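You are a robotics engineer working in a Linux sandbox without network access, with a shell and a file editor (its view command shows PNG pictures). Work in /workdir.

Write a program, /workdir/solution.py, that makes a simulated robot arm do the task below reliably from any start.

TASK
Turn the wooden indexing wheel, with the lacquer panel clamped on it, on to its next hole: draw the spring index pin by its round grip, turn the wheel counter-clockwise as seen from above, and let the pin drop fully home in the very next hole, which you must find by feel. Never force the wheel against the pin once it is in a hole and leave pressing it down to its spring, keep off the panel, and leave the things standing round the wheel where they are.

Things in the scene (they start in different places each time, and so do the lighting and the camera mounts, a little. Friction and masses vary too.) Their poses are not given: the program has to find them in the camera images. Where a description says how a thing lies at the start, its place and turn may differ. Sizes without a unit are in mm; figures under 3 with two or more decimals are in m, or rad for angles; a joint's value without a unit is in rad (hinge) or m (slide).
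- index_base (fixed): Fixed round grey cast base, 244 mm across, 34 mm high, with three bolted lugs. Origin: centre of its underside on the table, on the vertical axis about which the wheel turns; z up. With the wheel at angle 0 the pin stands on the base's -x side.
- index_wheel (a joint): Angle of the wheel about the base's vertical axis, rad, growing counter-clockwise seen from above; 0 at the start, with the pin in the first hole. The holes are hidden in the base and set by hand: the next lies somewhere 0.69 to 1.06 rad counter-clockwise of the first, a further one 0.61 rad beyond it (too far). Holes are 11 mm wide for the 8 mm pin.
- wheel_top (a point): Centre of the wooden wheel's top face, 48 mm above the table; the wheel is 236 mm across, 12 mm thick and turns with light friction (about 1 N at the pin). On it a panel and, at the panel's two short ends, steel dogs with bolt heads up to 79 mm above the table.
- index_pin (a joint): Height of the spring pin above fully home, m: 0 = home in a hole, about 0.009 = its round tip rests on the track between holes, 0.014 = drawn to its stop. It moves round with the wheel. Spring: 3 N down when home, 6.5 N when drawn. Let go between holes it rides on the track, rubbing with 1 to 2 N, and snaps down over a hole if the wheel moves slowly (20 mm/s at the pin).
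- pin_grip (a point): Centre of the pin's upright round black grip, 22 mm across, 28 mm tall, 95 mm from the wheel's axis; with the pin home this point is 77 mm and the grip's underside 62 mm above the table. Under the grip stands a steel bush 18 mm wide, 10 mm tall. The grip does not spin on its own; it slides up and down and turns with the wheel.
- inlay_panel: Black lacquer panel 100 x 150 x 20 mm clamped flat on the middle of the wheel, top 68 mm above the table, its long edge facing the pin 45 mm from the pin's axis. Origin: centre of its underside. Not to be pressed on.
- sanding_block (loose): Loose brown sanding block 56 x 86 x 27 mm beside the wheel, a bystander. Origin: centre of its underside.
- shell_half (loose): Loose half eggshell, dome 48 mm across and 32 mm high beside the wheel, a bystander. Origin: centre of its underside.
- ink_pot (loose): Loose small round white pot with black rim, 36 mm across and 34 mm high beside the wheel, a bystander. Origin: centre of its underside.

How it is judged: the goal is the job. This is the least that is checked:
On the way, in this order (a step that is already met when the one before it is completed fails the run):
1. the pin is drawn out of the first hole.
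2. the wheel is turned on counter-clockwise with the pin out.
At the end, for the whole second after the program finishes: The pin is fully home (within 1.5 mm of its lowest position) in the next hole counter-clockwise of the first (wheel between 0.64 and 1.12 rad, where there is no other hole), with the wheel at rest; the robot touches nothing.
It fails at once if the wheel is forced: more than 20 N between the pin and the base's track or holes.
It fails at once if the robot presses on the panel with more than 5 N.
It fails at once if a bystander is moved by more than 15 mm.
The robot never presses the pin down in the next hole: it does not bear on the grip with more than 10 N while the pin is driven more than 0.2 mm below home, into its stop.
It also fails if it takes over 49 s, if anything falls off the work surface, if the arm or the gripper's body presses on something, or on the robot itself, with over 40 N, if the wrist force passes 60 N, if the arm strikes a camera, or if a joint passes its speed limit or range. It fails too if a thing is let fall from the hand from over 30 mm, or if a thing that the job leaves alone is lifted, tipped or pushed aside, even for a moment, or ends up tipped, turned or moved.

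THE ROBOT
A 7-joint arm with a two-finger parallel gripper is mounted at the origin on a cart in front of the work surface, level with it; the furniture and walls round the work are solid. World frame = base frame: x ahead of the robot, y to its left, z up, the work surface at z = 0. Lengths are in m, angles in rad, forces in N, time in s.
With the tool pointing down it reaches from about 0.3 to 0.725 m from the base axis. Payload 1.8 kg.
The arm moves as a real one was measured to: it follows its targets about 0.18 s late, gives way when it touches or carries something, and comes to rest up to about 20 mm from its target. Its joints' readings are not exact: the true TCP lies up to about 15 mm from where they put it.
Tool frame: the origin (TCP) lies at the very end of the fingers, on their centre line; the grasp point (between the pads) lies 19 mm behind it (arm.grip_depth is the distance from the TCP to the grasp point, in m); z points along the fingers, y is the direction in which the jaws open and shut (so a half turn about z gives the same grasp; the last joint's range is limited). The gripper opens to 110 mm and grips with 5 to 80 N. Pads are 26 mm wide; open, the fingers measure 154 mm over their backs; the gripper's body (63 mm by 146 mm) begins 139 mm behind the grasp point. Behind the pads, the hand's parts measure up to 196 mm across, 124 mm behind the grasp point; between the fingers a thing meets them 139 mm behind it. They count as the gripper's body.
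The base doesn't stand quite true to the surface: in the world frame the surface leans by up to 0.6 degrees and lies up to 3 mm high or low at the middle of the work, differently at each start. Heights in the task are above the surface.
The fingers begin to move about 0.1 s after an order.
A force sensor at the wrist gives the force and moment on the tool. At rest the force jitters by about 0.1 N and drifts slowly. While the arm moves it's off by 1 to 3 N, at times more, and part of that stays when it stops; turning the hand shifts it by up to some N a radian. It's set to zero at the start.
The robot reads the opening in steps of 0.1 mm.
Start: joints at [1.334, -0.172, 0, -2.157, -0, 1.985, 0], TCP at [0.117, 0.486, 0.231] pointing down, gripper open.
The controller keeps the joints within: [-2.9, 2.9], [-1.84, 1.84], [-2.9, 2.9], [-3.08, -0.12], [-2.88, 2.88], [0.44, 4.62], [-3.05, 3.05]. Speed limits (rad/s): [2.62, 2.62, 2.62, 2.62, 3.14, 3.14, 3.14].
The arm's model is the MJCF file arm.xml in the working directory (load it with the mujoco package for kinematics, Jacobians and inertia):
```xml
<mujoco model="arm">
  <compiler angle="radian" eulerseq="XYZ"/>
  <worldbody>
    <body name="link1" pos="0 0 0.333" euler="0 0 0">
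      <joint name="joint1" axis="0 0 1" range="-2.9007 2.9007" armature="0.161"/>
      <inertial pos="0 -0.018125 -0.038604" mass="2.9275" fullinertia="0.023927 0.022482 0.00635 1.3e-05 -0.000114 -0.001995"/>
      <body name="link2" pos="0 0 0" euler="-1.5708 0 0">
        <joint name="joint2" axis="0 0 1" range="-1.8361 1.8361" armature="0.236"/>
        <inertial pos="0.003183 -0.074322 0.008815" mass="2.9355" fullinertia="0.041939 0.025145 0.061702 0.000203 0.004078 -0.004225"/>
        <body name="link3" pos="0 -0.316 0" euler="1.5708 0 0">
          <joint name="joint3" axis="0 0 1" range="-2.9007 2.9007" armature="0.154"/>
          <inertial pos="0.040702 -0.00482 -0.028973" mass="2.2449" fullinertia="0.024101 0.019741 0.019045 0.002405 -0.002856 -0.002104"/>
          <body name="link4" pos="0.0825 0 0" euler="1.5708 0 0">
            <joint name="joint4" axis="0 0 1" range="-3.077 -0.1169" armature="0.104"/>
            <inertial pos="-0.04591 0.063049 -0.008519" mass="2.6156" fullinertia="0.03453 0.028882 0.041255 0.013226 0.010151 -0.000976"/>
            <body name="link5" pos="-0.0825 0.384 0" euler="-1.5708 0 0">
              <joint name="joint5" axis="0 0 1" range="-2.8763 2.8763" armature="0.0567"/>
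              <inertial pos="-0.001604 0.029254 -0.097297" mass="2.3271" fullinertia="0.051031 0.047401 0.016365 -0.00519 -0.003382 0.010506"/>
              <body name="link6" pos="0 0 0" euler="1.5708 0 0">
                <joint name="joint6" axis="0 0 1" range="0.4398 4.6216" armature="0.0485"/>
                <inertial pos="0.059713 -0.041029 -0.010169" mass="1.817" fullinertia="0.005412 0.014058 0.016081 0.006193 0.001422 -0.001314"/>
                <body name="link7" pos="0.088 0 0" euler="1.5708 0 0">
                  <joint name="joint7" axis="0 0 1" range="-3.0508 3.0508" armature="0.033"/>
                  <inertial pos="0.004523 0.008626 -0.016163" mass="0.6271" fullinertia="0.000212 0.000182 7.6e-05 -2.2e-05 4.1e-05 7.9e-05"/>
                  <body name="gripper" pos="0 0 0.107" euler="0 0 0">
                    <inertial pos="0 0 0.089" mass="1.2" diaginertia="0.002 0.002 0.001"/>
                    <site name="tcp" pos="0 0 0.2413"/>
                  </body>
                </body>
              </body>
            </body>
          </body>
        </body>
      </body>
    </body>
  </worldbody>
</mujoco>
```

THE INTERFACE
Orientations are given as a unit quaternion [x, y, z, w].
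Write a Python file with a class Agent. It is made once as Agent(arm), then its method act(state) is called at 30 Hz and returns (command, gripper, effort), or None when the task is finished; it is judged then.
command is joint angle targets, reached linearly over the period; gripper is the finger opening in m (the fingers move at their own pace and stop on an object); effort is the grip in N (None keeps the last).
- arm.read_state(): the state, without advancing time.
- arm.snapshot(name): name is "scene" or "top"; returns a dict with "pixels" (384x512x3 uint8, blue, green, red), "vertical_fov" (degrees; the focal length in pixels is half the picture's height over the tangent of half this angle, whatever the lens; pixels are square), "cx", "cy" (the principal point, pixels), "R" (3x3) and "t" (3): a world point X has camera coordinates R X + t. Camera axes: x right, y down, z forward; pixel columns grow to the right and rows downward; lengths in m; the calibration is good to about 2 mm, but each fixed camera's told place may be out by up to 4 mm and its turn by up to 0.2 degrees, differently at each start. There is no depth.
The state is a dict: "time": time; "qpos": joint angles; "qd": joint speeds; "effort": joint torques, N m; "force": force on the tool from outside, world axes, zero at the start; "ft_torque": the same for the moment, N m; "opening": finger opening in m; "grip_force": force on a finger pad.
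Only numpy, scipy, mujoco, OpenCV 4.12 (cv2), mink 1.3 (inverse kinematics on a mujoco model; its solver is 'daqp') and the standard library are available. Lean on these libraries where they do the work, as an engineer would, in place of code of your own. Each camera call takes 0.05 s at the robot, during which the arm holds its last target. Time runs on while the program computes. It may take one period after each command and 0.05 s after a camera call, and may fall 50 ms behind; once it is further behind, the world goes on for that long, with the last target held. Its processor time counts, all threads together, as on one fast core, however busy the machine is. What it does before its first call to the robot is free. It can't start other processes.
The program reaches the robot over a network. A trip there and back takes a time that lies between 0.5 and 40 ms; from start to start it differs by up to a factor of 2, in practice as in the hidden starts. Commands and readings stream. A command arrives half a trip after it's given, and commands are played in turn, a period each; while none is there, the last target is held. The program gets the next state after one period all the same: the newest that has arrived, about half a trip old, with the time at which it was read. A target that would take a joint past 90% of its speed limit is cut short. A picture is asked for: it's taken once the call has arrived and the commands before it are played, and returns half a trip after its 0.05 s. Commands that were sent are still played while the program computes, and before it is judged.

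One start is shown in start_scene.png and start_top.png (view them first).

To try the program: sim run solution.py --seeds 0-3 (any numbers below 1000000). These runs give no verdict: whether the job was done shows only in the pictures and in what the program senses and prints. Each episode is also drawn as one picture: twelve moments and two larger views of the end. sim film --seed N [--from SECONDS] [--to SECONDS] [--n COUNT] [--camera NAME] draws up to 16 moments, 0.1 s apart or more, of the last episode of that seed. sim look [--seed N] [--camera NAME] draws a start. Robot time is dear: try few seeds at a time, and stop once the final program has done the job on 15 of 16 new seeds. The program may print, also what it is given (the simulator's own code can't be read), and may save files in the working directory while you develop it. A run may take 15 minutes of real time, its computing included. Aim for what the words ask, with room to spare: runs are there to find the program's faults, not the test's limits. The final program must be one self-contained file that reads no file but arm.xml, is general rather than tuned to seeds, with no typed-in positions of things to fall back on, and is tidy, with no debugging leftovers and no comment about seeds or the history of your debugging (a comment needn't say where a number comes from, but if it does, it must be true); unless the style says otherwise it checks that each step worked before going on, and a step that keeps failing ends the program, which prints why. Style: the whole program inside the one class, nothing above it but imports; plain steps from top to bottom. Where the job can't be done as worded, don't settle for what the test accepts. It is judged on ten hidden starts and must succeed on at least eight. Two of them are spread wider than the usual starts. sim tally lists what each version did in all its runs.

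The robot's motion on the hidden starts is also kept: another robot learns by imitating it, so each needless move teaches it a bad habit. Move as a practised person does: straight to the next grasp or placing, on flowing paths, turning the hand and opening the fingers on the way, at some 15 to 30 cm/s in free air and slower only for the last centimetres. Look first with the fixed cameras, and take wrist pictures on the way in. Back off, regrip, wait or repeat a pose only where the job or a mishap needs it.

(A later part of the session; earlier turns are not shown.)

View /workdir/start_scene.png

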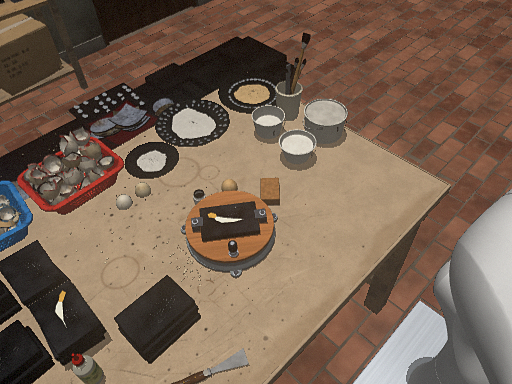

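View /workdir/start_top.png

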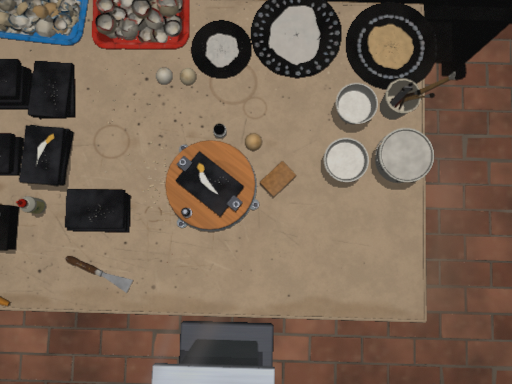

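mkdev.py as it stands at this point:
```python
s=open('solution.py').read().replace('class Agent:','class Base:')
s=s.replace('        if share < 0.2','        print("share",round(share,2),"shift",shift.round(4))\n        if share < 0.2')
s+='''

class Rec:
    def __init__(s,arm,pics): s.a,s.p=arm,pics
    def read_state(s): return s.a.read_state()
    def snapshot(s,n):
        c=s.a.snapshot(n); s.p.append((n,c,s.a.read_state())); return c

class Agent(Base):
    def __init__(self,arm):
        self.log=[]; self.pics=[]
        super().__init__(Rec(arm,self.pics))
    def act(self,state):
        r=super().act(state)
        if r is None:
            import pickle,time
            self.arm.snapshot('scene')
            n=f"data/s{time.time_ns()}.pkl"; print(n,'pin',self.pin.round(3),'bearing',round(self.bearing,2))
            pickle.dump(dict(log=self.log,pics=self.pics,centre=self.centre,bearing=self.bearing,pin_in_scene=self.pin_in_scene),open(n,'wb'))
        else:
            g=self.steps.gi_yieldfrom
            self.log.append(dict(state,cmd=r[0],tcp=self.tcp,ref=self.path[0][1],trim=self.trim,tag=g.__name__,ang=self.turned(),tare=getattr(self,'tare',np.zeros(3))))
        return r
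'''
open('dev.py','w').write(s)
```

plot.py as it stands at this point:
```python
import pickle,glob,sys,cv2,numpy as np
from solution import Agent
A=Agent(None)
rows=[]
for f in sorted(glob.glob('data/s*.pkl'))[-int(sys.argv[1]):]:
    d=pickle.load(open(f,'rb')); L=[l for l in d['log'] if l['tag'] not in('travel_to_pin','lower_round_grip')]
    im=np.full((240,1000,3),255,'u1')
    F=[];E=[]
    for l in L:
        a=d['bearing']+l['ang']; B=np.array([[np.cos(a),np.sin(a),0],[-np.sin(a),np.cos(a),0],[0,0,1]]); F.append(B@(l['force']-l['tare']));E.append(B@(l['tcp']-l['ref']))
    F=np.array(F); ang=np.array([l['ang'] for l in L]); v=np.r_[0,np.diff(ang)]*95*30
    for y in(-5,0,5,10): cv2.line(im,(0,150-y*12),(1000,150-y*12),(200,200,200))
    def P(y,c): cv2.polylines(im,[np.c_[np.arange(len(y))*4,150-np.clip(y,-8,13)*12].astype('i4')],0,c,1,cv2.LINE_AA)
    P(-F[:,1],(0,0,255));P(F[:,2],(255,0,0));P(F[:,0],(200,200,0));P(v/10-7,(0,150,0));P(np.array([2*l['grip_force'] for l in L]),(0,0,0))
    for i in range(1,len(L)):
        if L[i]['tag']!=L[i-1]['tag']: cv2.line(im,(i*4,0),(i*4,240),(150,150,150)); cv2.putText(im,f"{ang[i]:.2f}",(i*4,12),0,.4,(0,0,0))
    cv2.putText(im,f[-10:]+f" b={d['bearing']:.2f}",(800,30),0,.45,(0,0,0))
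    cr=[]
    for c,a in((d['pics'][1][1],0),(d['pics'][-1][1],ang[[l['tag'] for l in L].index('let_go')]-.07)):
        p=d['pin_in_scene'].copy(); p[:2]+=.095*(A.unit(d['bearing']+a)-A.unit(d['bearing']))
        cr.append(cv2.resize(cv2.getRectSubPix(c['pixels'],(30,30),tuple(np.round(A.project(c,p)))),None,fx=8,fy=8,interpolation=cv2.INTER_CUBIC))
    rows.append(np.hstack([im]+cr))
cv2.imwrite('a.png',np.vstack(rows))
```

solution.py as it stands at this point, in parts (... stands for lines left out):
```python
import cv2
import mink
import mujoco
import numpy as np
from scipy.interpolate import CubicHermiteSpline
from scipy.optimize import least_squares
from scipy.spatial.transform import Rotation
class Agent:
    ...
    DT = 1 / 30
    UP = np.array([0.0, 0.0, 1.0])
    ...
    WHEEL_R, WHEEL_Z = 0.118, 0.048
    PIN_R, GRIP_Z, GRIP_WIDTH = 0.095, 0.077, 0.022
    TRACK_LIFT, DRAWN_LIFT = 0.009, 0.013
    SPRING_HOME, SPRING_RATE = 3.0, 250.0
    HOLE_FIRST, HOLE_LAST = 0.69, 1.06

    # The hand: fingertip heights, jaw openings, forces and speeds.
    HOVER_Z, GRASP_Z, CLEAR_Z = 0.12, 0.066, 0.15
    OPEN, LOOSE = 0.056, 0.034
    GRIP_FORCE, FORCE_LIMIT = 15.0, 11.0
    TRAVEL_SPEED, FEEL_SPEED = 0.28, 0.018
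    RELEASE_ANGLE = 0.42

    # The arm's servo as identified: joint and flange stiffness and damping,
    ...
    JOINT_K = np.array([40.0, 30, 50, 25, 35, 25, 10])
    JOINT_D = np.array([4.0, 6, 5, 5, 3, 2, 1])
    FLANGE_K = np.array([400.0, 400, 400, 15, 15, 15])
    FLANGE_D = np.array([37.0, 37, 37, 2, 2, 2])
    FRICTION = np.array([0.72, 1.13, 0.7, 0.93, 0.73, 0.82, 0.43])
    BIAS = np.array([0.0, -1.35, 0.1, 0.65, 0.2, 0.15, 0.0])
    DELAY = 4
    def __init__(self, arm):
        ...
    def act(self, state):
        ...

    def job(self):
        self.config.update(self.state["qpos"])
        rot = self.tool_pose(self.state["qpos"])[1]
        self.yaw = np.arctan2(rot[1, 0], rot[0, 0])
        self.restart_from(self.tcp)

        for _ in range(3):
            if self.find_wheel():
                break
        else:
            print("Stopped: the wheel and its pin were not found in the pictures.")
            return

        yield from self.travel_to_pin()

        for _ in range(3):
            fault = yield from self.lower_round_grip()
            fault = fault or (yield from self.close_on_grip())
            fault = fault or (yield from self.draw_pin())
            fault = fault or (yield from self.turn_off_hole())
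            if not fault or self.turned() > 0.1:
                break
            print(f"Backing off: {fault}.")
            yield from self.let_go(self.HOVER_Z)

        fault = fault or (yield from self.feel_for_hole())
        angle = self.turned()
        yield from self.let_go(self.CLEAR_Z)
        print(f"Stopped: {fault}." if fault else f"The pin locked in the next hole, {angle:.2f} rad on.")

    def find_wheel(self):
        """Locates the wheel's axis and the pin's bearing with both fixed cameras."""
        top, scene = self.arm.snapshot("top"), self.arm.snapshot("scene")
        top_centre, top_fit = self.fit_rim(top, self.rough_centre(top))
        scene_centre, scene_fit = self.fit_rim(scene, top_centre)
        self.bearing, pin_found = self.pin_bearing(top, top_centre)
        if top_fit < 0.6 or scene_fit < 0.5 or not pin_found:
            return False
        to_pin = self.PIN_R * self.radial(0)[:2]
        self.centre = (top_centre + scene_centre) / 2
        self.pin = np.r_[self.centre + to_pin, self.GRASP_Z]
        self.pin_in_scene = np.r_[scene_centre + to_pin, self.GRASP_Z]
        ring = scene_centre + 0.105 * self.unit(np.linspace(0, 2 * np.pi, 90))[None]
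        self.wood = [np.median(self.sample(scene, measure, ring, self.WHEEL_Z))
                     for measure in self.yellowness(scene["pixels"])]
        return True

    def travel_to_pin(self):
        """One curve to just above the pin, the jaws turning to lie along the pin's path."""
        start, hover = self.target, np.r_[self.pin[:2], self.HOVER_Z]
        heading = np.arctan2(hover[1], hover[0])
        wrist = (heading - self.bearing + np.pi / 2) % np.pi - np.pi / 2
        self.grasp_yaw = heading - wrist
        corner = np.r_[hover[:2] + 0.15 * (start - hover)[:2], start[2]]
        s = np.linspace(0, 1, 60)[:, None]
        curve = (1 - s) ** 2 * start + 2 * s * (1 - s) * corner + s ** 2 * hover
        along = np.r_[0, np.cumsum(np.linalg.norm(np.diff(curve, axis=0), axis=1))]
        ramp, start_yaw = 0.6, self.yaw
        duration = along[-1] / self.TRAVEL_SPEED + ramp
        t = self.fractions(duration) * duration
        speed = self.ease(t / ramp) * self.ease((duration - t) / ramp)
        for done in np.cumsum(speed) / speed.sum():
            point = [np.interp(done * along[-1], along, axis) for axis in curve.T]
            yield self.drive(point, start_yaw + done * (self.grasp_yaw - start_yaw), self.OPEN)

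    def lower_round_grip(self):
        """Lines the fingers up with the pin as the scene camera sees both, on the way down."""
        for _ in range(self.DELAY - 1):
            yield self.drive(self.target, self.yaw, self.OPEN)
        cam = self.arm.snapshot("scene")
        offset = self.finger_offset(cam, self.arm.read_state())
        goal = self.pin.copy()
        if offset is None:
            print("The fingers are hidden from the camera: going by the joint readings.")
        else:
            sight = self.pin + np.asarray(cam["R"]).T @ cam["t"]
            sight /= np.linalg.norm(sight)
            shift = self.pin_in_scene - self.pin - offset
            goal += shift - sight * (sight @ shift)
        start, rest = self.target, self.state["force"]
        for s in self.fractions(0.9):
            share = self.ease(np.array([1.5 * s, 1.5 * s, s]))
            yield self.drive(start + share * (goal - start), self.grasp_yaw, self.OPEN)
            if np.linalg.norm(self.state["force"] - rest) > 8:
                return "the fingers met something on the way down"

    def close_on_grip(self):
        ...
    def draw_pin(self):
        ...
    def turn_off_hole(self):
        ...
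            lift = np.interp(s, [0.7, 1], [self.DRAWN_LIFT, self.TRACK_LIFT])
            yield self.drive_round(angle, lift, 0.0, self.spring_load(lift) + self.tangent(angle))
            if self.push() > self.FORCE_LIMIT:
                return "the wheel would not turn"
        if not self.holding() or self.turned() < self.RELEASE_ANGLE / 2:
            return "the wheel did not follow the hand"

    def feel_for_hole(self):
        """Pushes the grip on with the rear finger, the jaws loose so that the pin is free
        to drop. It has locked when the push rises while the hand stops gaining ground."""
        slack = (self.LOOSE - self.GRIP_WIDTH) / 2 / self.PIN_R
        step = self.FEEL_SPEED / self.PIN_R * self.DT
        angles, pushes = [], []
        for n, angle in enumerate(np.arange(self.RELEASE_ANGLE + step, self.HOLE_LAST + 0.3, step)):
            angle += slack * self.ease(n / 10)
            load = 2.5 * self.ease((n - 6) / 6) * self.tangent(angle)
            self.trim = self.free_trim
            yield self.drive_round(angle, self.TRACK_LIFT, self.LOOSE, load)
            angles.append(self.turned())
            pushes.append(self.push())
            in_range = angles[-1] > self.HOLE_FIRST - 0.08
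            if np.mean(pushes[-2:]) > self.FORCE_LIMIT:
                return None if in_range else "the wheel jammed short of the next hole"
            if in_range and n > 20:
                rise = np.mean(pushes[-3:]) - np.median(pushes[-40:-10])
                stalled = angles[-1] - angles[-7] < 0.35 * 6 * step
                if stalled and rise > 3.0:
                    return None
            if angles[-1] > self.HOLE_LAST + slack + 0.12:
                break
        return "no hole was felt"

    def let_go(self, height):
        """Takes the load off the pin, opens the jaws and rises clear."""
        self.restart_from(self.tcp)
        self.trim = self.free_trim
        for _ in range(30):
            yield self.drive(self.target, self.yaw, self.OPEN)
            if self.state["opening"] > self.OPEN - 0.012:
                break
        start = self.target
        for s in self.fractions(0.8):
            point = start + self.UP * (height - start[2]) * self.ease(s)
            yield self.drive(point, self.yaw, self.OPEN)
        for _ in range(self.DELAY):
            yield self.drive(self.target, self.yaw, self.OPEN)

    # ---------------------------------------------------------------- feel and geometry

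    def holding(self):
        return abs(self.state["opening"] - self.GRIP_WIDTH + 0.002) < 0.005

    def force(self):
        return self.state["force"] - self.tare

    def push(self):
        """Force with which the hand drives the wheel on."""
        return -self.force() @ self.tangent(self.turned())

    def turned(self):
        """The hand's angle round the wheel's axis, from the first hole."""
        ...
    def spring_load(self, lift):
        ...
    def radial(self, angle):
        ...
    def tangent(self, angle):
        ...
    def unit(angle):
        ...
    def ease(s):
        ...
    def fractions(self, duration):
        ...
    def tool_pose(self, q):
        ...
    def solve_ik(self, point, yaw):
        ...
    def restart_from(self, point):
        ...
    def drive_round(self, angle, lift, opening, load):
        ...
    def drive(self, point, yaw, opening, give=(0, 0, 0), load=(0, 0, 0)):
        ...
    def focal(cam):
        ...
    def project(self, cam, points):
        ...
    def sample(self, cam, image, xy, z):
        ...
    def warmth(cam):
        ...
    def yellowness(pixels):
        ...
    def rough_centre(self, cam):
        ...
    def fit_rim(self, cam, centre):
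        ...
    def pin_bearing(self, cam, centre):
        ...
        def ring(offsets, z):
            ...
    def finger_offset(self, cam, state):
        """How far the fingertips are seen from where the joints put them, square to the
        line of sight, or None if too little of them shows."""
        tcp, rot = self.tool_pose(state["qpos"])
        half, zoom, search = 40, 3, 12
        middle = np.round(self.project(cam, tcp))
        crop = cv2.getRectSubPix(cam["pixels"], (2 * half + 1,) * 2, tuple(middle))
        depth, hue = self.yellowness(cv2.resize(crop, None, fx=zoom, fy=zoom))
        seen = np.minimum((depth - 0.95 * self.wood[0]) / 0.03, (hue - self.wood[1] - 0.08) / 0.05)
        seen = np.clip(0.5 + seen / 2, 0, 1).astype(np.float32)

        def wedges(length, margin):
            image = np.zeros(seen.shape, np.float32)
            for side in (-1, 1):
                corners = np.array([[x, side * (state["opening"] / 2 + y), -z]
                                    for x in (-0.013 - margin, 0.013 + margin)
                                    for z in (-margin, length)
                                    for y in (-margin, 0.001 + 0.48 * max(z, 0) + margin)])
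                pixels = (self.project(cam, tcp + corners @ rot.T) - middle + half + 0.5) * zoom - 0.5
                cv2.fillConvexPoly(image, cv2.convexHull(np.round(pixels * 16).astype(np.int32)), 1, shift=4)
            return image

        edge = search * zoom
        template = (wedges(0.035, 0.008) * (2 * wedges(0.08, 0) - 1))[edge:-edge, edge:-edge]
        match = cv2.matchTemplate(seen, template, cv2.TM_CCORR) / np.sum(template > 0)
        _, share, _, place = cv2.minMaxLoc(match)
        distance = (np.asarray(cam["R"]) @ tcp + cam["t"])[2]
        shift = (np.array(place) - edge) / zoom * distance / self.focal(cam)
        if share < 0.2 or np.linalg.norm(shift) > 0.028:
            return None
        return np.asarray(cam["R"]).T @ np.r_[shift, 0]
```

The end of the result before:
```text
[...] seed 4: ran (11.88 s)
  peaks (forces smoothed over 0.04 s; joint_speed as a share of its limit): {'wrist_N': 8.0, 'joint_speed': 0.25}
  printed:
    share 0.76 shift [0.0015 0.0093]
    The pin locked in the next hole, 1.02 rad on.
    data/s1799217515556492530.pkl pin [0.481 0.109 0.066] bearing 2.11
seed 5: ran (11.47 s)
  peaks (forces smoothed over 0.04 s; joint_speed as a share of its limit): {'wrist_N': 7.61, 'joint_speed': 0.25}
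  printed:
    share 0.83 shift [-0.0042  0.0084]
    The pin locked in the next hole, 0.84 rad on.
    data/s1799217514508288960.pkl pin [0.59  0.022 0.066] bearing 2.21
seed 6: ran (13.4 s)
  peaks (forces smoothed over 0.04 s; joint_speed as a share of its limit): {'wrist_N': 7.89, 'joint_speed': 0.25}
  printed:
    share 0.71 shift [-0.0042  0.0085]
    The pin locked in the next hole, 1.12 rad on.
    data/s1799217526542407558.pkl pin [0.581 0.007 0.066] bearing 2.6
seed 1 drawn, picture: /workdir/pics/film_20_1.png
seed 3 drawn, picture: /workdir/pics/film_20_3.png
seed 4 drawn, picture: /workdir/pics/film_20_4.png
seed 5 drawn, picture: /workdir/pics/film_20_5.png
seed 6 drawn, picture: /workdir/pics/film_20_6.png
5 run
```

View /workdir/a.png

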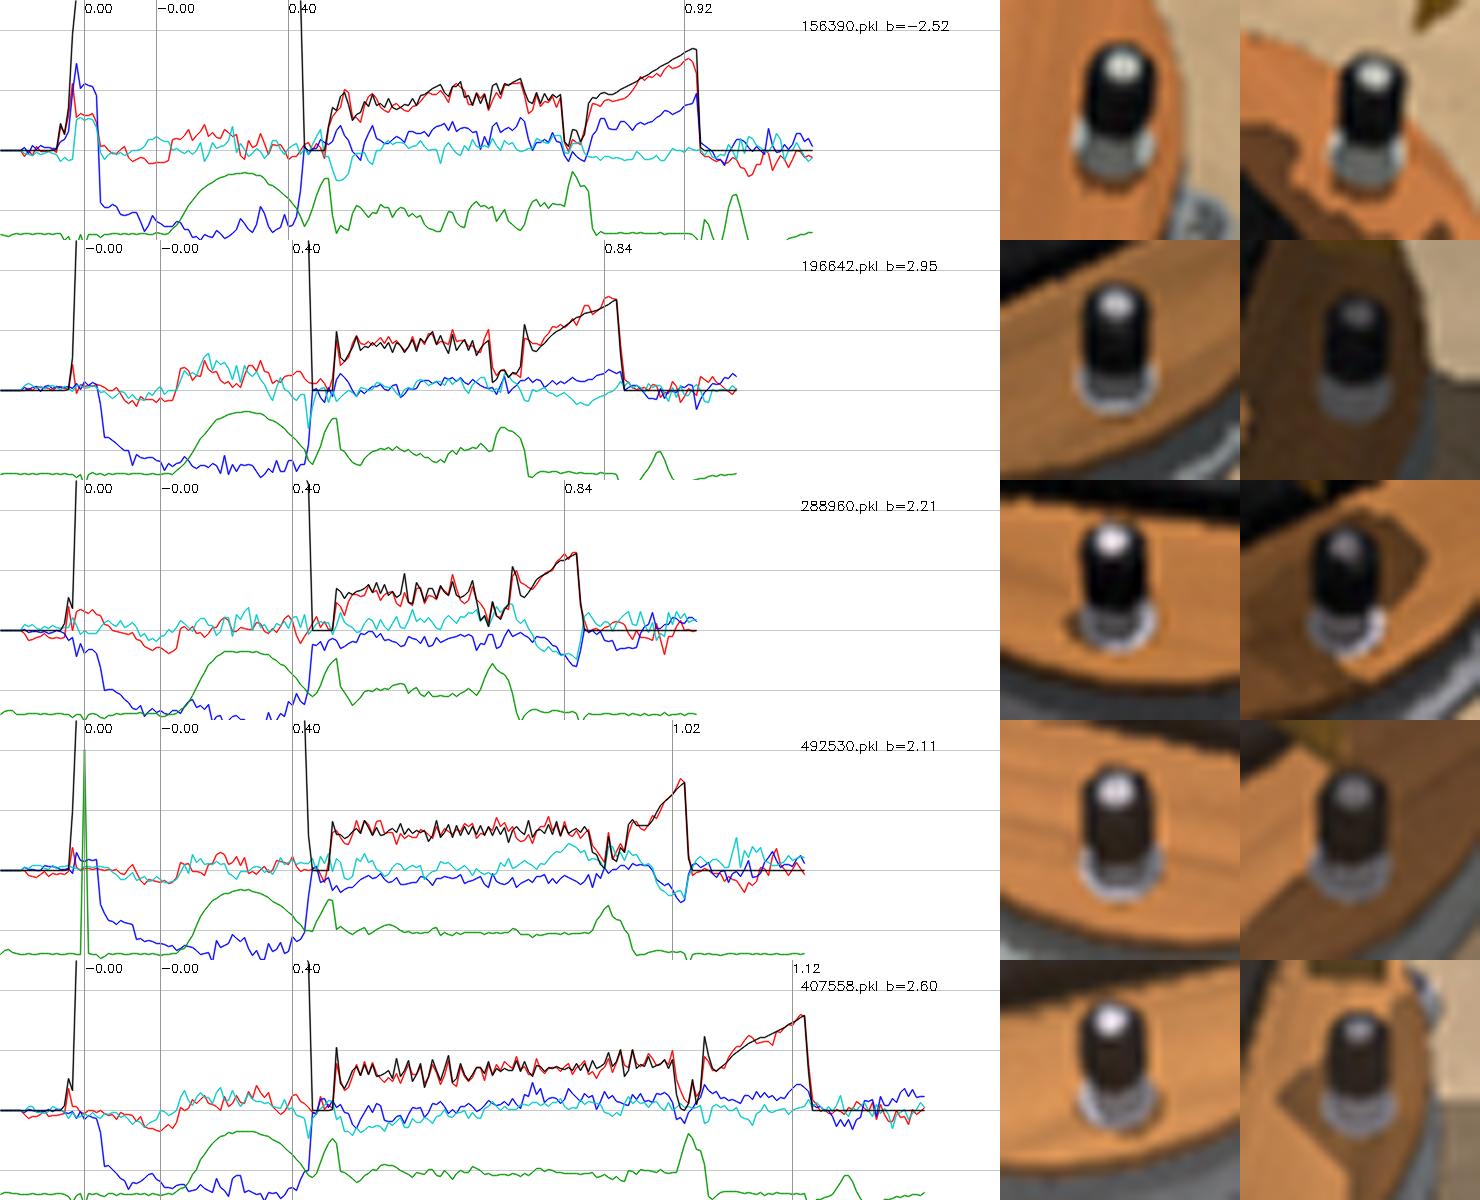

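```bash
cd /workdir; python - <<'E'
s=open('solution.py').read()
def R(a,b):
    global s
    assert s.count(a)==1,a
    s=s.replace(a,b)
def between(a,b,new):
    global s
    i=s.index(a); j=s.index(b,i); s=s[:i]+new+s[j:]
R("    DELAY = 4\n","""    DELAY = 4
    # Typical offset of the true fingertips from where the joint readings put them.
    HAND_OFFSET = np.array([-0.005, 0.006, -0.006])
""")
between("        for _ in range(3):\n            fault =","    def find_wheel",'''        for _ in range(3):
            fault = yield from self.lower_round_grip()
            fault = fault or (yield from self.close_on_grip())
            fault = fault or (yield from self.draw_pin())
            if not fault:
                break
            print(f"Backing off: {fault}.")
            yield from self.let_go(self.HOVER_Z)
        else:
            print("Stopped: the pin could not be drawn in three tries.")
            return

        fault = yield from self.turn_off_hole()
        fault = fault or (yield from self.feel_for_hole())
        stuck = yield from self.let_go(self.CLEAR_Z)
        if fault or stuck:
            print(f"Stopped: {fault or stuck}.")
        else:
            print("Done: the pin has locked in the next hole.")

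''')
R("start, hover = self.target, np.r_[self.pin[:2], self.HOVER_Z]","start, hover = self.target, np.r_[(self.pin - self.HAND_OFFSET)[:2], self.HOVER_Z]")
R("wrist = (heading - self.bearing + np.pi / 2) % np.pi - np.pi / 2","wrist = (heading - self.bearing + 1.3) % np.pi - 1.3  # leaves the last joint room for the turn")
R("        goal = self.pin.copy()\n","        goal = self.pin - self.HAND_OFFSET\n")
R("shift = self.pin_in_scene - self.pin - offset","shift = self.pin_in_scene - offset - goal")
R("0.12, 0.066, 0.15","0.125, 0.066, 0.15")
between("    def feel_for_hole","    # ---------------------------------------------------------------- feel and",'''    def feel_for_hole(self):
        """Pushes the grip on with the rear finger, the jaws loose so that the pin is free to
        drop. As it drops the push dips; once it is in, the hand gains no more ground.
        If no dip was felt, it takes a firmer push to be sure."""
        slack = (self.LOOSE - self.GRIP_WIDTH) / 2 / self.PIN_R
        step = self.FEEL_SPEED / self.PIN_R * self.DT
        angles, pushes = [], []
        for n, angle in enumerate(np.arange(self.RELEASE_ANGLE + step, self.HOLE_LAST + 0.3, step)):
            angle += slack * self.ease(n / 12)
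            load = 2.5 * self.ease((n - 7) / 6) * self.tangent(angle)
            self.trim = self.free_trim
            yield self.drive_round(angle, self.TRACK_LIFT, self.LOOSE, load)
            in_range = self.turned() > self.HOLE_FIRST - 0.02
            if self.push() > self.FORCE_LIMIT:
                return None if in_range else "the wheel jammed short of the next hole"
            if self.turned() > self.HOLE_LAST + slack + 0.12:
                break
            if n < 14:
                continue
            angles.append(self.turned())
            pushes.append(2 * self.state["grip_force"])  # the reading is the mean of the two pads
            if in_range and len(pushes) > 20:
                sliding = np.median(pushes[:-15])
                dipped = np.convolve(pushes[-30:], np.ones(3) / 3, "valid").min() < 0.5 * sliding
                stalled = angles[-1] - angles[-9] < 0.3 * 8 * step
                if stalled and np.mean(pushes[-3:]) > sliding + (1.0 if dipped else 4.5):
                    return None
        return "no hole was felt"

    def let_go(self, height):
        """Takes the load off the pin, opens the jaws and rises clear."""
        self.restart_from(self.tcp)
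        self.trim = self.free_trim
        for _ in range(30):
            yield self.drive(self.target, self.yaw, self.OPEN)
            if self.state["opening"] > self.OPEN - 0.012:
                break
        else:
            return "the jaws would not open"
        start = self.target
        for s in self.fractions(0.7):
            point = start + self.UP * (height - start[2]) * self.ease(s)
            yield self.drive(point, self.yaw, self.OPEN)
        for _ in range(self.DELAY):
            yield self.drive(self.target, self.yaw, self.OPEN)
        if self.tcp[2] < height - 0.015:
            return "the hand did not come clear"

''')
R("""        template = (wedges(0.035, 0.008) * (2 * wedges(0.08, 0) - 1))[edge:-edge, edge:-edge]
        match = cv2.matchTemplate(seen, template, cv2.TM_CCORR) / np.sum(template > 0)
""","""        template = wedges(0.035, 0.008) * (2 * wedges(0.08, 0) - 1) + wedges(0.015, 0)
        template = template[edge:-edge, edge:-edge]
        match = cv2.matchTemplate(seen, template, cv2.TM_CCORR) / template[template > 0].sum()
""")
R("share < 0.2 ","share < 0.25 ")
open('solution.py','w').write(s)
E
sed -i 's/^s=s.replace(.        if share < 0.2.*/s=s.replace("        if share < ","        print(round(share,2),shift.round(4))\\n        if share < ")/' mkdev.py
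cat > t2.py <<'E'
import pickle,glob,numpy as np,time
from solution import Agent
np.set_printoptions(precision=1,suppress=True,linewidth=200,floatmode='fixed',sign=' ')
class Arm:
    def snapshot(s,n): return s.p[0 if n=='top' else 1][1]
for f in sorted(glob.glob('data/s*.pkl')):
    d=pickle.load(open(f,'rb')); a=Arm(); a.p=d['pics']; A=Agent(a); t=time.time(); A.find_wheel(); t1=time.time()
    _,c,st=d['pics'][2]; o=A.finger_offset(c,st); t2=time.time(); out=[]
    v=int(A.project(c,A.tool_pose(st['qpos'])[0]+o)[1])
    for k in (8,5,2,0,-2,-4):
        cc=dict(c,pixels=c['pixels'].copy()); cc['pixels'][:v-k]=120; oo=A.finger_offset(cc,st)
        out.append(None if oo is None else round(np.linalg.norm(oo-o)*1e3,1))
    print(o*1e3,*out,round(t1-t,3),round(t2-t1,3))
E
python t2.py; python mkdev.py; sim run dev.py --seeds 7-12; python plot.py 6
```

View /workdir/a.png

```text
seed 7: ran (11.32 s)
  peaks (forces smoothed over 0.04 s; joint_speed as a share of its limit): {'wrist_N': 7.14, 'joint_speed': 0.23}
  printed:
    0.79 [0.0008 0.0135]
    Done: the pin has locked in the next hole.
    data/s1799217644128743142.pkl pin [0.622 0.169 0.066] bearing 2.27
seed 8: ran (12.46 s)
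  peaks (forces smoothed over 0.04 s; joint_speed as a share of its limit): {'wrist_N': 6.75, 'joint_speed': 0.26}
  printed:
    0.73 [-0.0032  0.0073]
    Done: the pin has locked in the next hole.
    data/s1799217645176502881.pkl pin [0.495 0.042 0.066] bearing 2.93
seed 9: ran (12.41 s)
  peaks (forces smoothed over 0.04 s; joint_speed as a share of its limit): {'wrist_N': 6.8, 'joint_speed': 0.28}
  printed:
    0.88 [0.     0.0119]
    Done: the pin has locked in the next hole.
    data/s1799217644975165987.pkl pin [0.466 0.021 0.066] bearing -3.05
seed 10: ran (11.38 s)
  peaks (forces smoothed over 0.04 s; joint_speed as a share of its limit): {'wrist_N': 7.04, 'joint_speed': 0.26}
  printed:
    0.91 [-0.0015  0.0091]
    Done: the pin has locked in the next hole.
    data/s1799217645083220035.pkl pin [0.492 0.14  0.066] bearing 1.99
seed 11: ran (11.6 s)
  peaks (forces smoothed over 0.04 s; joint_speed as a share of its limit): {'wrist_N': 7.23, 'joint_speed': 0.25}
  printed:
    0.9 [0.0016 0.013 ]
    Done: the pin has locked in the next hole.
    data/s1799217655699168898.pkl pin [0.541 0.086 0.066] bearing 2.23
seed 12: ran (11.2 s)
  peaks (forces smoothed over 0.04 s; joint_speed as a share of its limit): {'wrist_N': 7.03, 'joint_speed': 0.27}
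  printed:
    0.92 [0.0015 0.0076]
    Done: the pin has locked in the next hole.
    data/s1799217655784709239.pkl pin [0.445 0.08  0.066] bearing 2.11
seed 7 drawn, picture: /workdir/pics/film_26_7.png
seed 8 drawn, picture: /workdir/pics/film_26_8.png
seed 9 drawn, picture: /workdir/pics/film_26_9.png
seed 10 drawn, picture: /workdir/pics/film_26_10.png
seed 11 drawn, picture: /workdir/pics/film_26_11.png
seed 12 drawn, picture: /workdir/pics/film_26_12.png
6 run
Traceback (most recent call last):
  File "/workdir/t2.py", line 9, in <module>
    v=int(A.project(c,A.tool_pose(st['qpos'])[0]+o)[1])
                      ~~~~~~~~~~~~~~~~~~~~~~~~~~^~
TypeError: unsupported operand type(s) for +: 'float' and 'NoneType'
```

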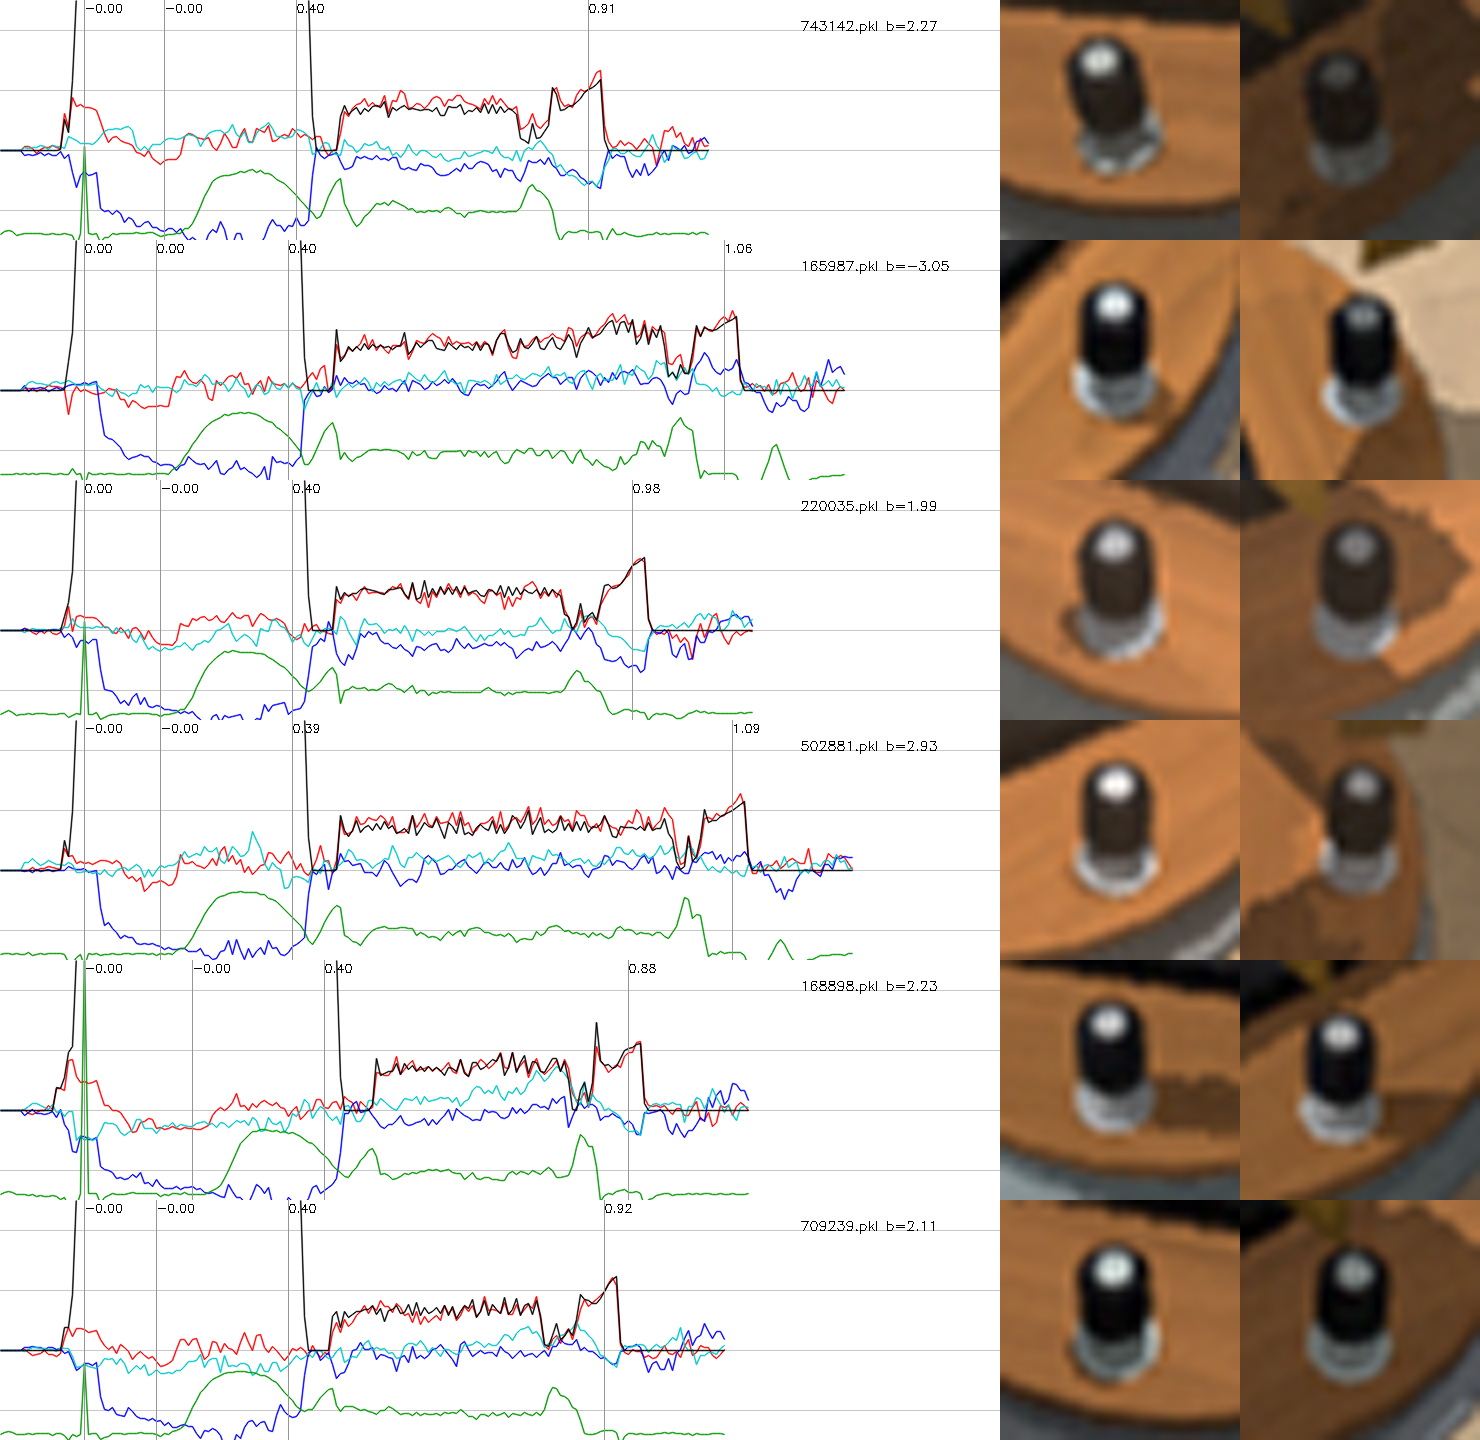

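```bash
cd /workdir; cat > t2.py <<'E'
import pickle,glob,numpy as np,time,sys
src=open('solution.py').read().replace("        if share < ","        self.share=share;self.shift=shift\n        if share < "); exec(src)
np.set_printoptions(precision=1,suppress=True,linewidth=200,floatmode='fixed',sign=' ')
class Arm:
    def snapshot(s,n): return s.p[0 if n=='top' else 1][1]
for f in sorted(glob.glob('data/s*.pkl'))[-int(sys.argv[1]):]:
    d=pickle.load(open(f,'rb')); a=Arm(); a.p=d['pics']; A=Agent(a); t=time.time(); A.find_wheel(); t1=time.time()
    _,c,st=d['pics'][2]; o=A.finger_offset(c,st); t2=time.time(); out=[]; sh=A.share; s0=A.shift
    v=int(A.project(c,A.tool_pose(st['qpos'])[0])[1]+s0[1]/.0024)
    for k in (8,5,2,0,-2,-4):
        cc=dict(c,pixels=c['pixels'].copy()); cc['pixels'][:v-k]=120; oo=A.finger_offset(cc,st)
        out.append(f"{A.share:.2f}:{np.linalg.norm(A.shift-s0)*1e3:.0f}")
    L=d['log']; C=[l for l in L if l['tag']=='close_on_grip']; k=[l for l in C if l['grip_force']>.3][0]
    b=d['bearing']; Ft=(k['force']-k['tare'])@A.tangent(0)
    Fl=[l for l in L if l['tag']=='feel_for_hole'][-5:]; z=[l for l in L if l['tag']=='let_go'][8]
    dF=np.mean([l['force'] for l in Fl],0)-z['force']; dT=np.mean([l['ft_torque'] for l in Fl],0)-z['ft_torque']
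    a_=Fl[-1]['ang']; fr,ft=dF@A.radial(a_),dF@A.tangent(a_)
    G=[l for l in L if l['tag']=='let_go' and l['tcp'][2]<Fl[-1]['tcp'][2]+.018]
    print(f"b{b:5.2f} sh {sh:.2f}",s0*1e3,*out,f"t {t1-t:.3f} {t2-t1:.3f} | tan off {-np.sign(Ft)*(k['opening']-.022)/2*1e3:.1f} rad off {(dT[2]-.005*fr)/ft*1e3:.1f} drift {(max(l['ang'] for l in G)-a_)*95:.1f}",'cams',(A.pin_in_scene-A.pin)[:2]*2e3)
E
python t2.py 14
```

```text
b-2.52 sh 0.44 [-9.5 28.5] 0.32:20 0.25:20 0.19:19 0.12:19 0.04:19 0.00:16 t 0.020 0.002 | tan off 2.2 rad off -4.9 drift 9.8 cams [ 1.6  0.4]
b 1.68 sh 0.88 [-3.3 13.9] 0.50:4 0.39:4 0.28:6 0.23:6 0.18:7 0.12:8 t 0.020 0.002 | tan off 2.5 rad off 9.9 drift 0.3 cams [-9.3 10.4]
b 1.36 sh 0.85 [  4.1  11.4] 0.49:3 0.39:3 0.33:3 0.29:4 0.23:4 0.19:4 t 0.018 0.002 | tan off 1.4 rad off 10.1 drift 0.2 cams [-9.8  1.5]
b-2.52 sh 0.44 [-9.5 28.5] 0.32:20 0.25:20 0.19:19 0.12:19 0.04:19 0.00:16 t 0.019 0.002 | tan off 2.2 rad off -5.1 drift 3.3 cams [ 1.6  0.4]
b 2.95 sh 0.86 [-2.5  9.1] 0.51:2 0.35:2 0.22:2 0.17:2 0.11:9 0.07:13 t 0.021 0.002 | tan off -0.4 rad off 4.3 drift 0.8 cams [-1.2  6.9]
b 2.21 sh 0.83 [-4.2  7.5] 0.52:3 0.38:4 0.23:8 0.13:14 0.07:15 0.02:15 t 0.020 0.002 | tan off 0.7 rad off 11.8 drift 0.2 cams [ 2.0  4.0]
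b 2.11 sh 0.75 [ 1.5  9.3] 0.50:3 0.37:3 0.24:5 0.16:6 0.10:6 0.05:6 t 0.020 0.002 | tan off -0.6 rad off 11.9 drift 0.2 cams [ 2.2 -0.0]
b 2.60 sh 0.71 [-4.2  7.6] 0.43:3 0.29:2 0.16:5 0.09:9 0.04:13 0.01:6 t 0.019 0.002 | tan off 0.7 rad off 5.1 drift 0.7 cams [ 1.9  3.2]
b 2.27 sh 0.79 [  0.8  13.5] 0.51:3 0.37:5 0.23:8 0.15:15 0.07:15 0.02:15 t 0.019 0.002 | tan off 1.4 rad off 19.5 drift 0.2 cams [-6.6  2.0]
b-3.05 sh 0.88 [  0.0  11.9] 0.42:3 0.37:3 0.30:2 0.25:2 0.19:2 0.14:2 t 0.020 0.002 | tan off -0.4 rad off 1.0 drift 0.3 cams [-10.5   5.2]
b 1.99 sh 0.91 [-1.5  9.1] 0.58:3 0.42:5 0.28:6 0.21:6 0.15:7 0.10:7 t 0.018 0.002 | tan off 1.4 rad off 12.4 drift 0.2 cams [-1.3  1.4]
b 2.93 sh 0.73 [-3.2  7.3] 0.46:1 0.33:2 0.22:2 0.17:3 0.11:3 0.07:7 t 0.020 0.002 | tan off 1.4 rad off 1.6 drift 0.1 cams [ 3.1  3.0]
b 2.23 sh 0.90 [  1.6  13.0] 0.52:2 0.36:4 0.20:5 0.11:5 0.06:8 0.02:5 t 0.022 0.002 | tan off 3.5 rad off 11.6 drift 0.2 cams [-2.8  6.1]
b 2.11 sh 0.92 [ 1.5  7.6] 0.56:4 0.40:4 0.24:5 0.15:10 0.09:7 0.05:5 t 0.020 0.002 | tan off 1.4 rad off 3.9 drift 0.3 cams [-2.5 -1.8]
```

```bash
cd /workdir; cat > t3.py <<'E'
import pickle,glob,numpy as np,time,sys
from solution import Agent
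A=Agent(None)
np.set_printoptions(precision=1,suppress=True,linewidth=200,floatmode='fixed',sign=' ')
for f in sorted(glob.glob('data/s*.pkl'))[-int(sys.argv[1]):]:
    d=pickle.load(open(f,'rb')); L=d['log']; A.bearing=d['bearing']
    Fl=[l for l in L if l['tag']=='feel_for_hole']; Z=[l for l in L if l['tag']=='let_go'][6:10]
    def loc(ls):
        F=[];T=[]
        for l in ls:
            R=A.tool_pose(l['qpos'])[1]; s=np.sign(R[:,0]@A.radial(l['ang'])); B=np.array([s*R[:,0],-s*R[:,1],-R[:,2]])
            F.append(B@l['force']);T.append(B@l['ft_torque'])
        return np.r_[np.mean(F,0),np.mean(T,0)]
    out=[]
    gap=[l for l in Fl[:14] if l['grip_force']==0]
    for on,off in((Fl[14:34],gap),(Fl[-5:],Z)):
        w=loc(on)-loc(off); out.append(((w[5]-.017*w[0])/w[1]*1e3))
    l=Fl[-1]; R=A.tool_pose(l['qpos'])[1]
    print(f"b{d['bearing']:5.2f}",np.array(out),w[:3],'tilt r',round(R[:,2]@A.radial(l['ang'])*240,1),'err r',round((l['tcp']-l['ref'])@A.radial(l['ang'])*1e3,1))
E
python t3.py 14
```

```text
b-2.52 [-4.7 -8.4] [-3.0 -8.4  4.0] tilt r -0.8 err r 0.8
b 1.68 [ 4.6  1.6] [-3.1 -6.0 -2.9] tilt r 1.9 err r 2.0
b 1.36 [ 6.5  3.3] [-0.7 -6.6 -4.0] tilt r 3.5 err r 1.9
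b-2.52 [-9.8 -6.4] [-1.1 -7.7  3.4] tilt r -1.2 err r -0.6
b 2.95 [-0.0 -2.8] [-1.9 -6.3  0.7] tilt r 2.2 err r 1.7
b 2.21 [ 2.6  2.0] [-2.8 -5.2 -1.0] tilt r 2.1 err r -0.2
b 2.11 [ 0.7  3.7] [-2.2 -5.1 -1.3] tilt r 2.2 err r 0.3
b 2.60 [ 4.0  0.9] [-1.1 -6.4  0.9] tilt r 1.7 err r 0.1
b 2.27 [ 5.2  6.2] [-2.4 -3.9 -1.4] tilt r 2.3 err r 0.0
b-3.05 [-0.3 -1.6] [-0.5 -4.9  2.0] tilt r 1.1 err r 2.7
b 1.99 [ 1.9  5.3] [-1.1 -4.2 -2.5] tilt r 2.1 err r 1.8
b 2.93 [-0.9 -0.8] [-0.4 -4.5  1.0] tilt r 1.2 err r 2.0
b 2.23 [ 1.9  1.5] [-1.1 -3.3 -0.5] tilt r 3.3 err r 1.4
b 2.11 [ 1.9  2.5] [ 0.3 -4.3 -0.5] tilt r 1.9 err r 1.1
```

```bash
cd /workdir; python - <<'E'
s=open('solution.py').read()
def between(a,b,new):
    global s
    i=s.index(a); j=s.index(b,i); s=s[:i]+new+s[j:]
between("        seen = np.minimum(","        def wedges",'''        seen = np.minimum((depth - 0.95 * self.wood[0]) / 0.03, (hue - self.wood[1] - 0.08) / 0.05)
        seen = np.clip(0.5 + seen / 2, 0, 1).astype(np.float32)
        # The grey hand may hide a finger, but no finger can be where wood or table shows.
        bare = (depth > 0.3 * self.wood[0]) * (1 - seen)

''')
between("        edge = search * zoom","        _, share",'''        inner = np.s_[search * zoom:-search * zoom]
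        template = (wedges(0.035, 0.008) * (2 * wedges(0.08, 0) - 1) + wedges(0.015, 0))[inner, inner]
        fingers = np.maximum(template, 0)
        match = (cv2.matchTemplate(seen, template, cv2.TM_CCORR)
                 - 0.5 * cv2.matchTemplate(bare, fingers, cv2.TM_CCORR)) / fingers.sum()
''')
s=s.replace("(np.array(place) - edge) / zoom * distance","(np.array(place) / zoom - search) * distance")
between("        if share < ","XXXX" if 0 else "        return np.asarray(cam[\"R\"]).T @ np.r_[shift, 0]","")
s=s.replace('''        return np.asarray(cam["R"]).T @ np.r_[shift, 0]''','''        if share < 0.25 or np.linalg.norm(shift - (np.asarray(cam["R"]) @ self.HAND_OFFSET)[:2]) > 0.015:
            return None
        return np.asarray(cam["R"]).T @ np.r_[shift, 0]''')
open('solution.py','w').write(s)
E
python t2.py 14 | cut -c1-85; python mkdev.py; cp dev.py dev2.py; cat >> dev2.py <<'E'
    def draw_pin(self):
        self.arm.snapshot('scene')
        return (yield from super().draw_pin())
    def let_go(self,h):
        self.arm.snapshot('scene')
        return (yield from super().let_go(h))
E
sim run dev2.py --seeds 1,7; cat > v6.py <<'E'
import pickle,glob,sys,cv2,numpy as np
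from solution import Agent
A=Agent(None); rows=[]
for f in sorted(glob.glob('data/s*.pkl'))[-2:]:
    d=pickle.load(open(f,'rb')); r=[]
    for n,c,st in d['pics'][1:]:
        p=A.tool_pose(st['qpos'])[0] if len(r)>1 else d['pin_in_scene']
        p=np.r_[p[:2],.07]; m=np.round(A.project(c,p))
        im=cv2.resize(cv2.getRectSubPix(c['pixels'],(51,51),tuple(m)),None,fx=7,fy=7,interpolation=cv2.INTER_CUBIC)
        im=(255*(im/255)**.6).astype('u1')
        if len(r)<2:
            for z in(.048,.091): cv2.circle(im,tuple(((A.project(c,np.r_[p[:2],z])-m+25.5)*7).astype(int)),2,(0,0,255),-1)
        r.append(im)
    rows.append(np.hstack(r))
cv2.imwrite('a.png',np.vstack(rows))
E
python v6.py
```

View /workdir/a.png

```text
b-2.52 sh 0.39 [-6.3  8.7] 0.39:0 0.36:0 0.34:0 0.31:0 0.26:0 0.22:1 t 0.025 0.004 | 
b 1.68 sh 0.85 [-3.3 13.9] 0.45:2 0.34:4 0.25:4 0.21:6 0.16:6 0.10:7 t 0.023 0.004 | 
b 1.36 sh 0.81 [  4.1  11.4] 0.45:2 0.36:2 0.32:2 0.27:3 0.21:2 0.17:3 t 0.022 0.004 
b-2.52 sh 0.39 [-6.3  8.7] 0.39:0 0.36:0 0.34:0 0.31:0 0.26:0 0.22:1 t 0.024 0.004 | 
b 2.95 sh 0.82 [-2.5  9.1] 0.45:1 0.30:1 0.20:2 0.14:2 0.09:2 0.05:1 t 0.028 0.004 | 
b 2.21 sh 0.77 [-4.2  6.7] 0.44:2 0.31:3 0.16:3 0.09:3 0.04:2 0.01:2 t 0.025 0.004 | 
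b 2.11 sh 0.64 [ 1.5  8.5] 0.40:2 0.29:2 0.18:2 0.11:2 0.07:2 0.03:2 t 0.023 0.004 | 
b 2.60 sh 0.57 [-4.2  7.6] 0.32:1 0.21:1 0.10:1 0.05:1 0.02:2 0.00:2 t 0.022 0.004 | 
b 2.27 sh 0.71 [  0.8  12.7] 0.43:3 0.29:3 0.16:3 0.09:3 0.04:3 0.00:2 t 0.027 0.004 
b-3.05 sh 0.83 [  0.0  11.1] 0.39:3 0.35:3 0.28:3 0.22:3 0.17:2 0.11:2 t 0.024 0.004 
b 1.99 sh 0.89 [-1.5  9.1] 0.53:2 0.36:3 0.24:3 0.17:4 0.12:4 0.08:4 t 0.023 0.004 | 
b 2.93 sh 0.61 [-2.4  7.3] 0.38:1 0.27:2 0.18:2 0.14:2 0.09:2 0.05:2 t 0.024 0.004 | 
b 2.23 sh 0.86 [  1.6  12.2] 0.52:2 0.35:2 0.19:2 0.11:2 0.05:2 0.02:2 t 0.025 0.004 
b 2.11 sh 0.90 [ 1.5  7.6] 0.51:2 0.35:2 0.19:2 0.11:2 0.06:2 0.03:2 t 0.025 0.004 | 
seed 1: ran (11.77 s)
  peaks (forces smoothed over 0.04 s; joint_speed as a share of its limit): {'wrist_N': 6.83, 'joint_speed': 0.3}
  printed:
    0.41 [-0.0095  0.0285]
    The fingers are hidden from the camera: going by the joint readings.
    Done: the pin has locked in the next hole.
    data/s1799217757969460057.pkl pin [ 0.426 -0.038  0.066] bearing -2.52
seed 7: ran (11.52 s)
  peaks (forces smoothed over 0.04 s; joint_speed as a share of its limit): {'wrist_N': 7.08, 'joint_speed': 0.23}
  printed:
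    0.71 [0.0008 0.0127]
    Done: the pin has locked in the next hole.
    data/s1799217757937027774.pkl pin [0.622 0.169 0.066] bearing 2.27
seed 1 drawn, picture: /workdir/pics/film_28_1.png
seed 7 drawn, picture: /workdir/pics/film_28_7.png
2 run
```

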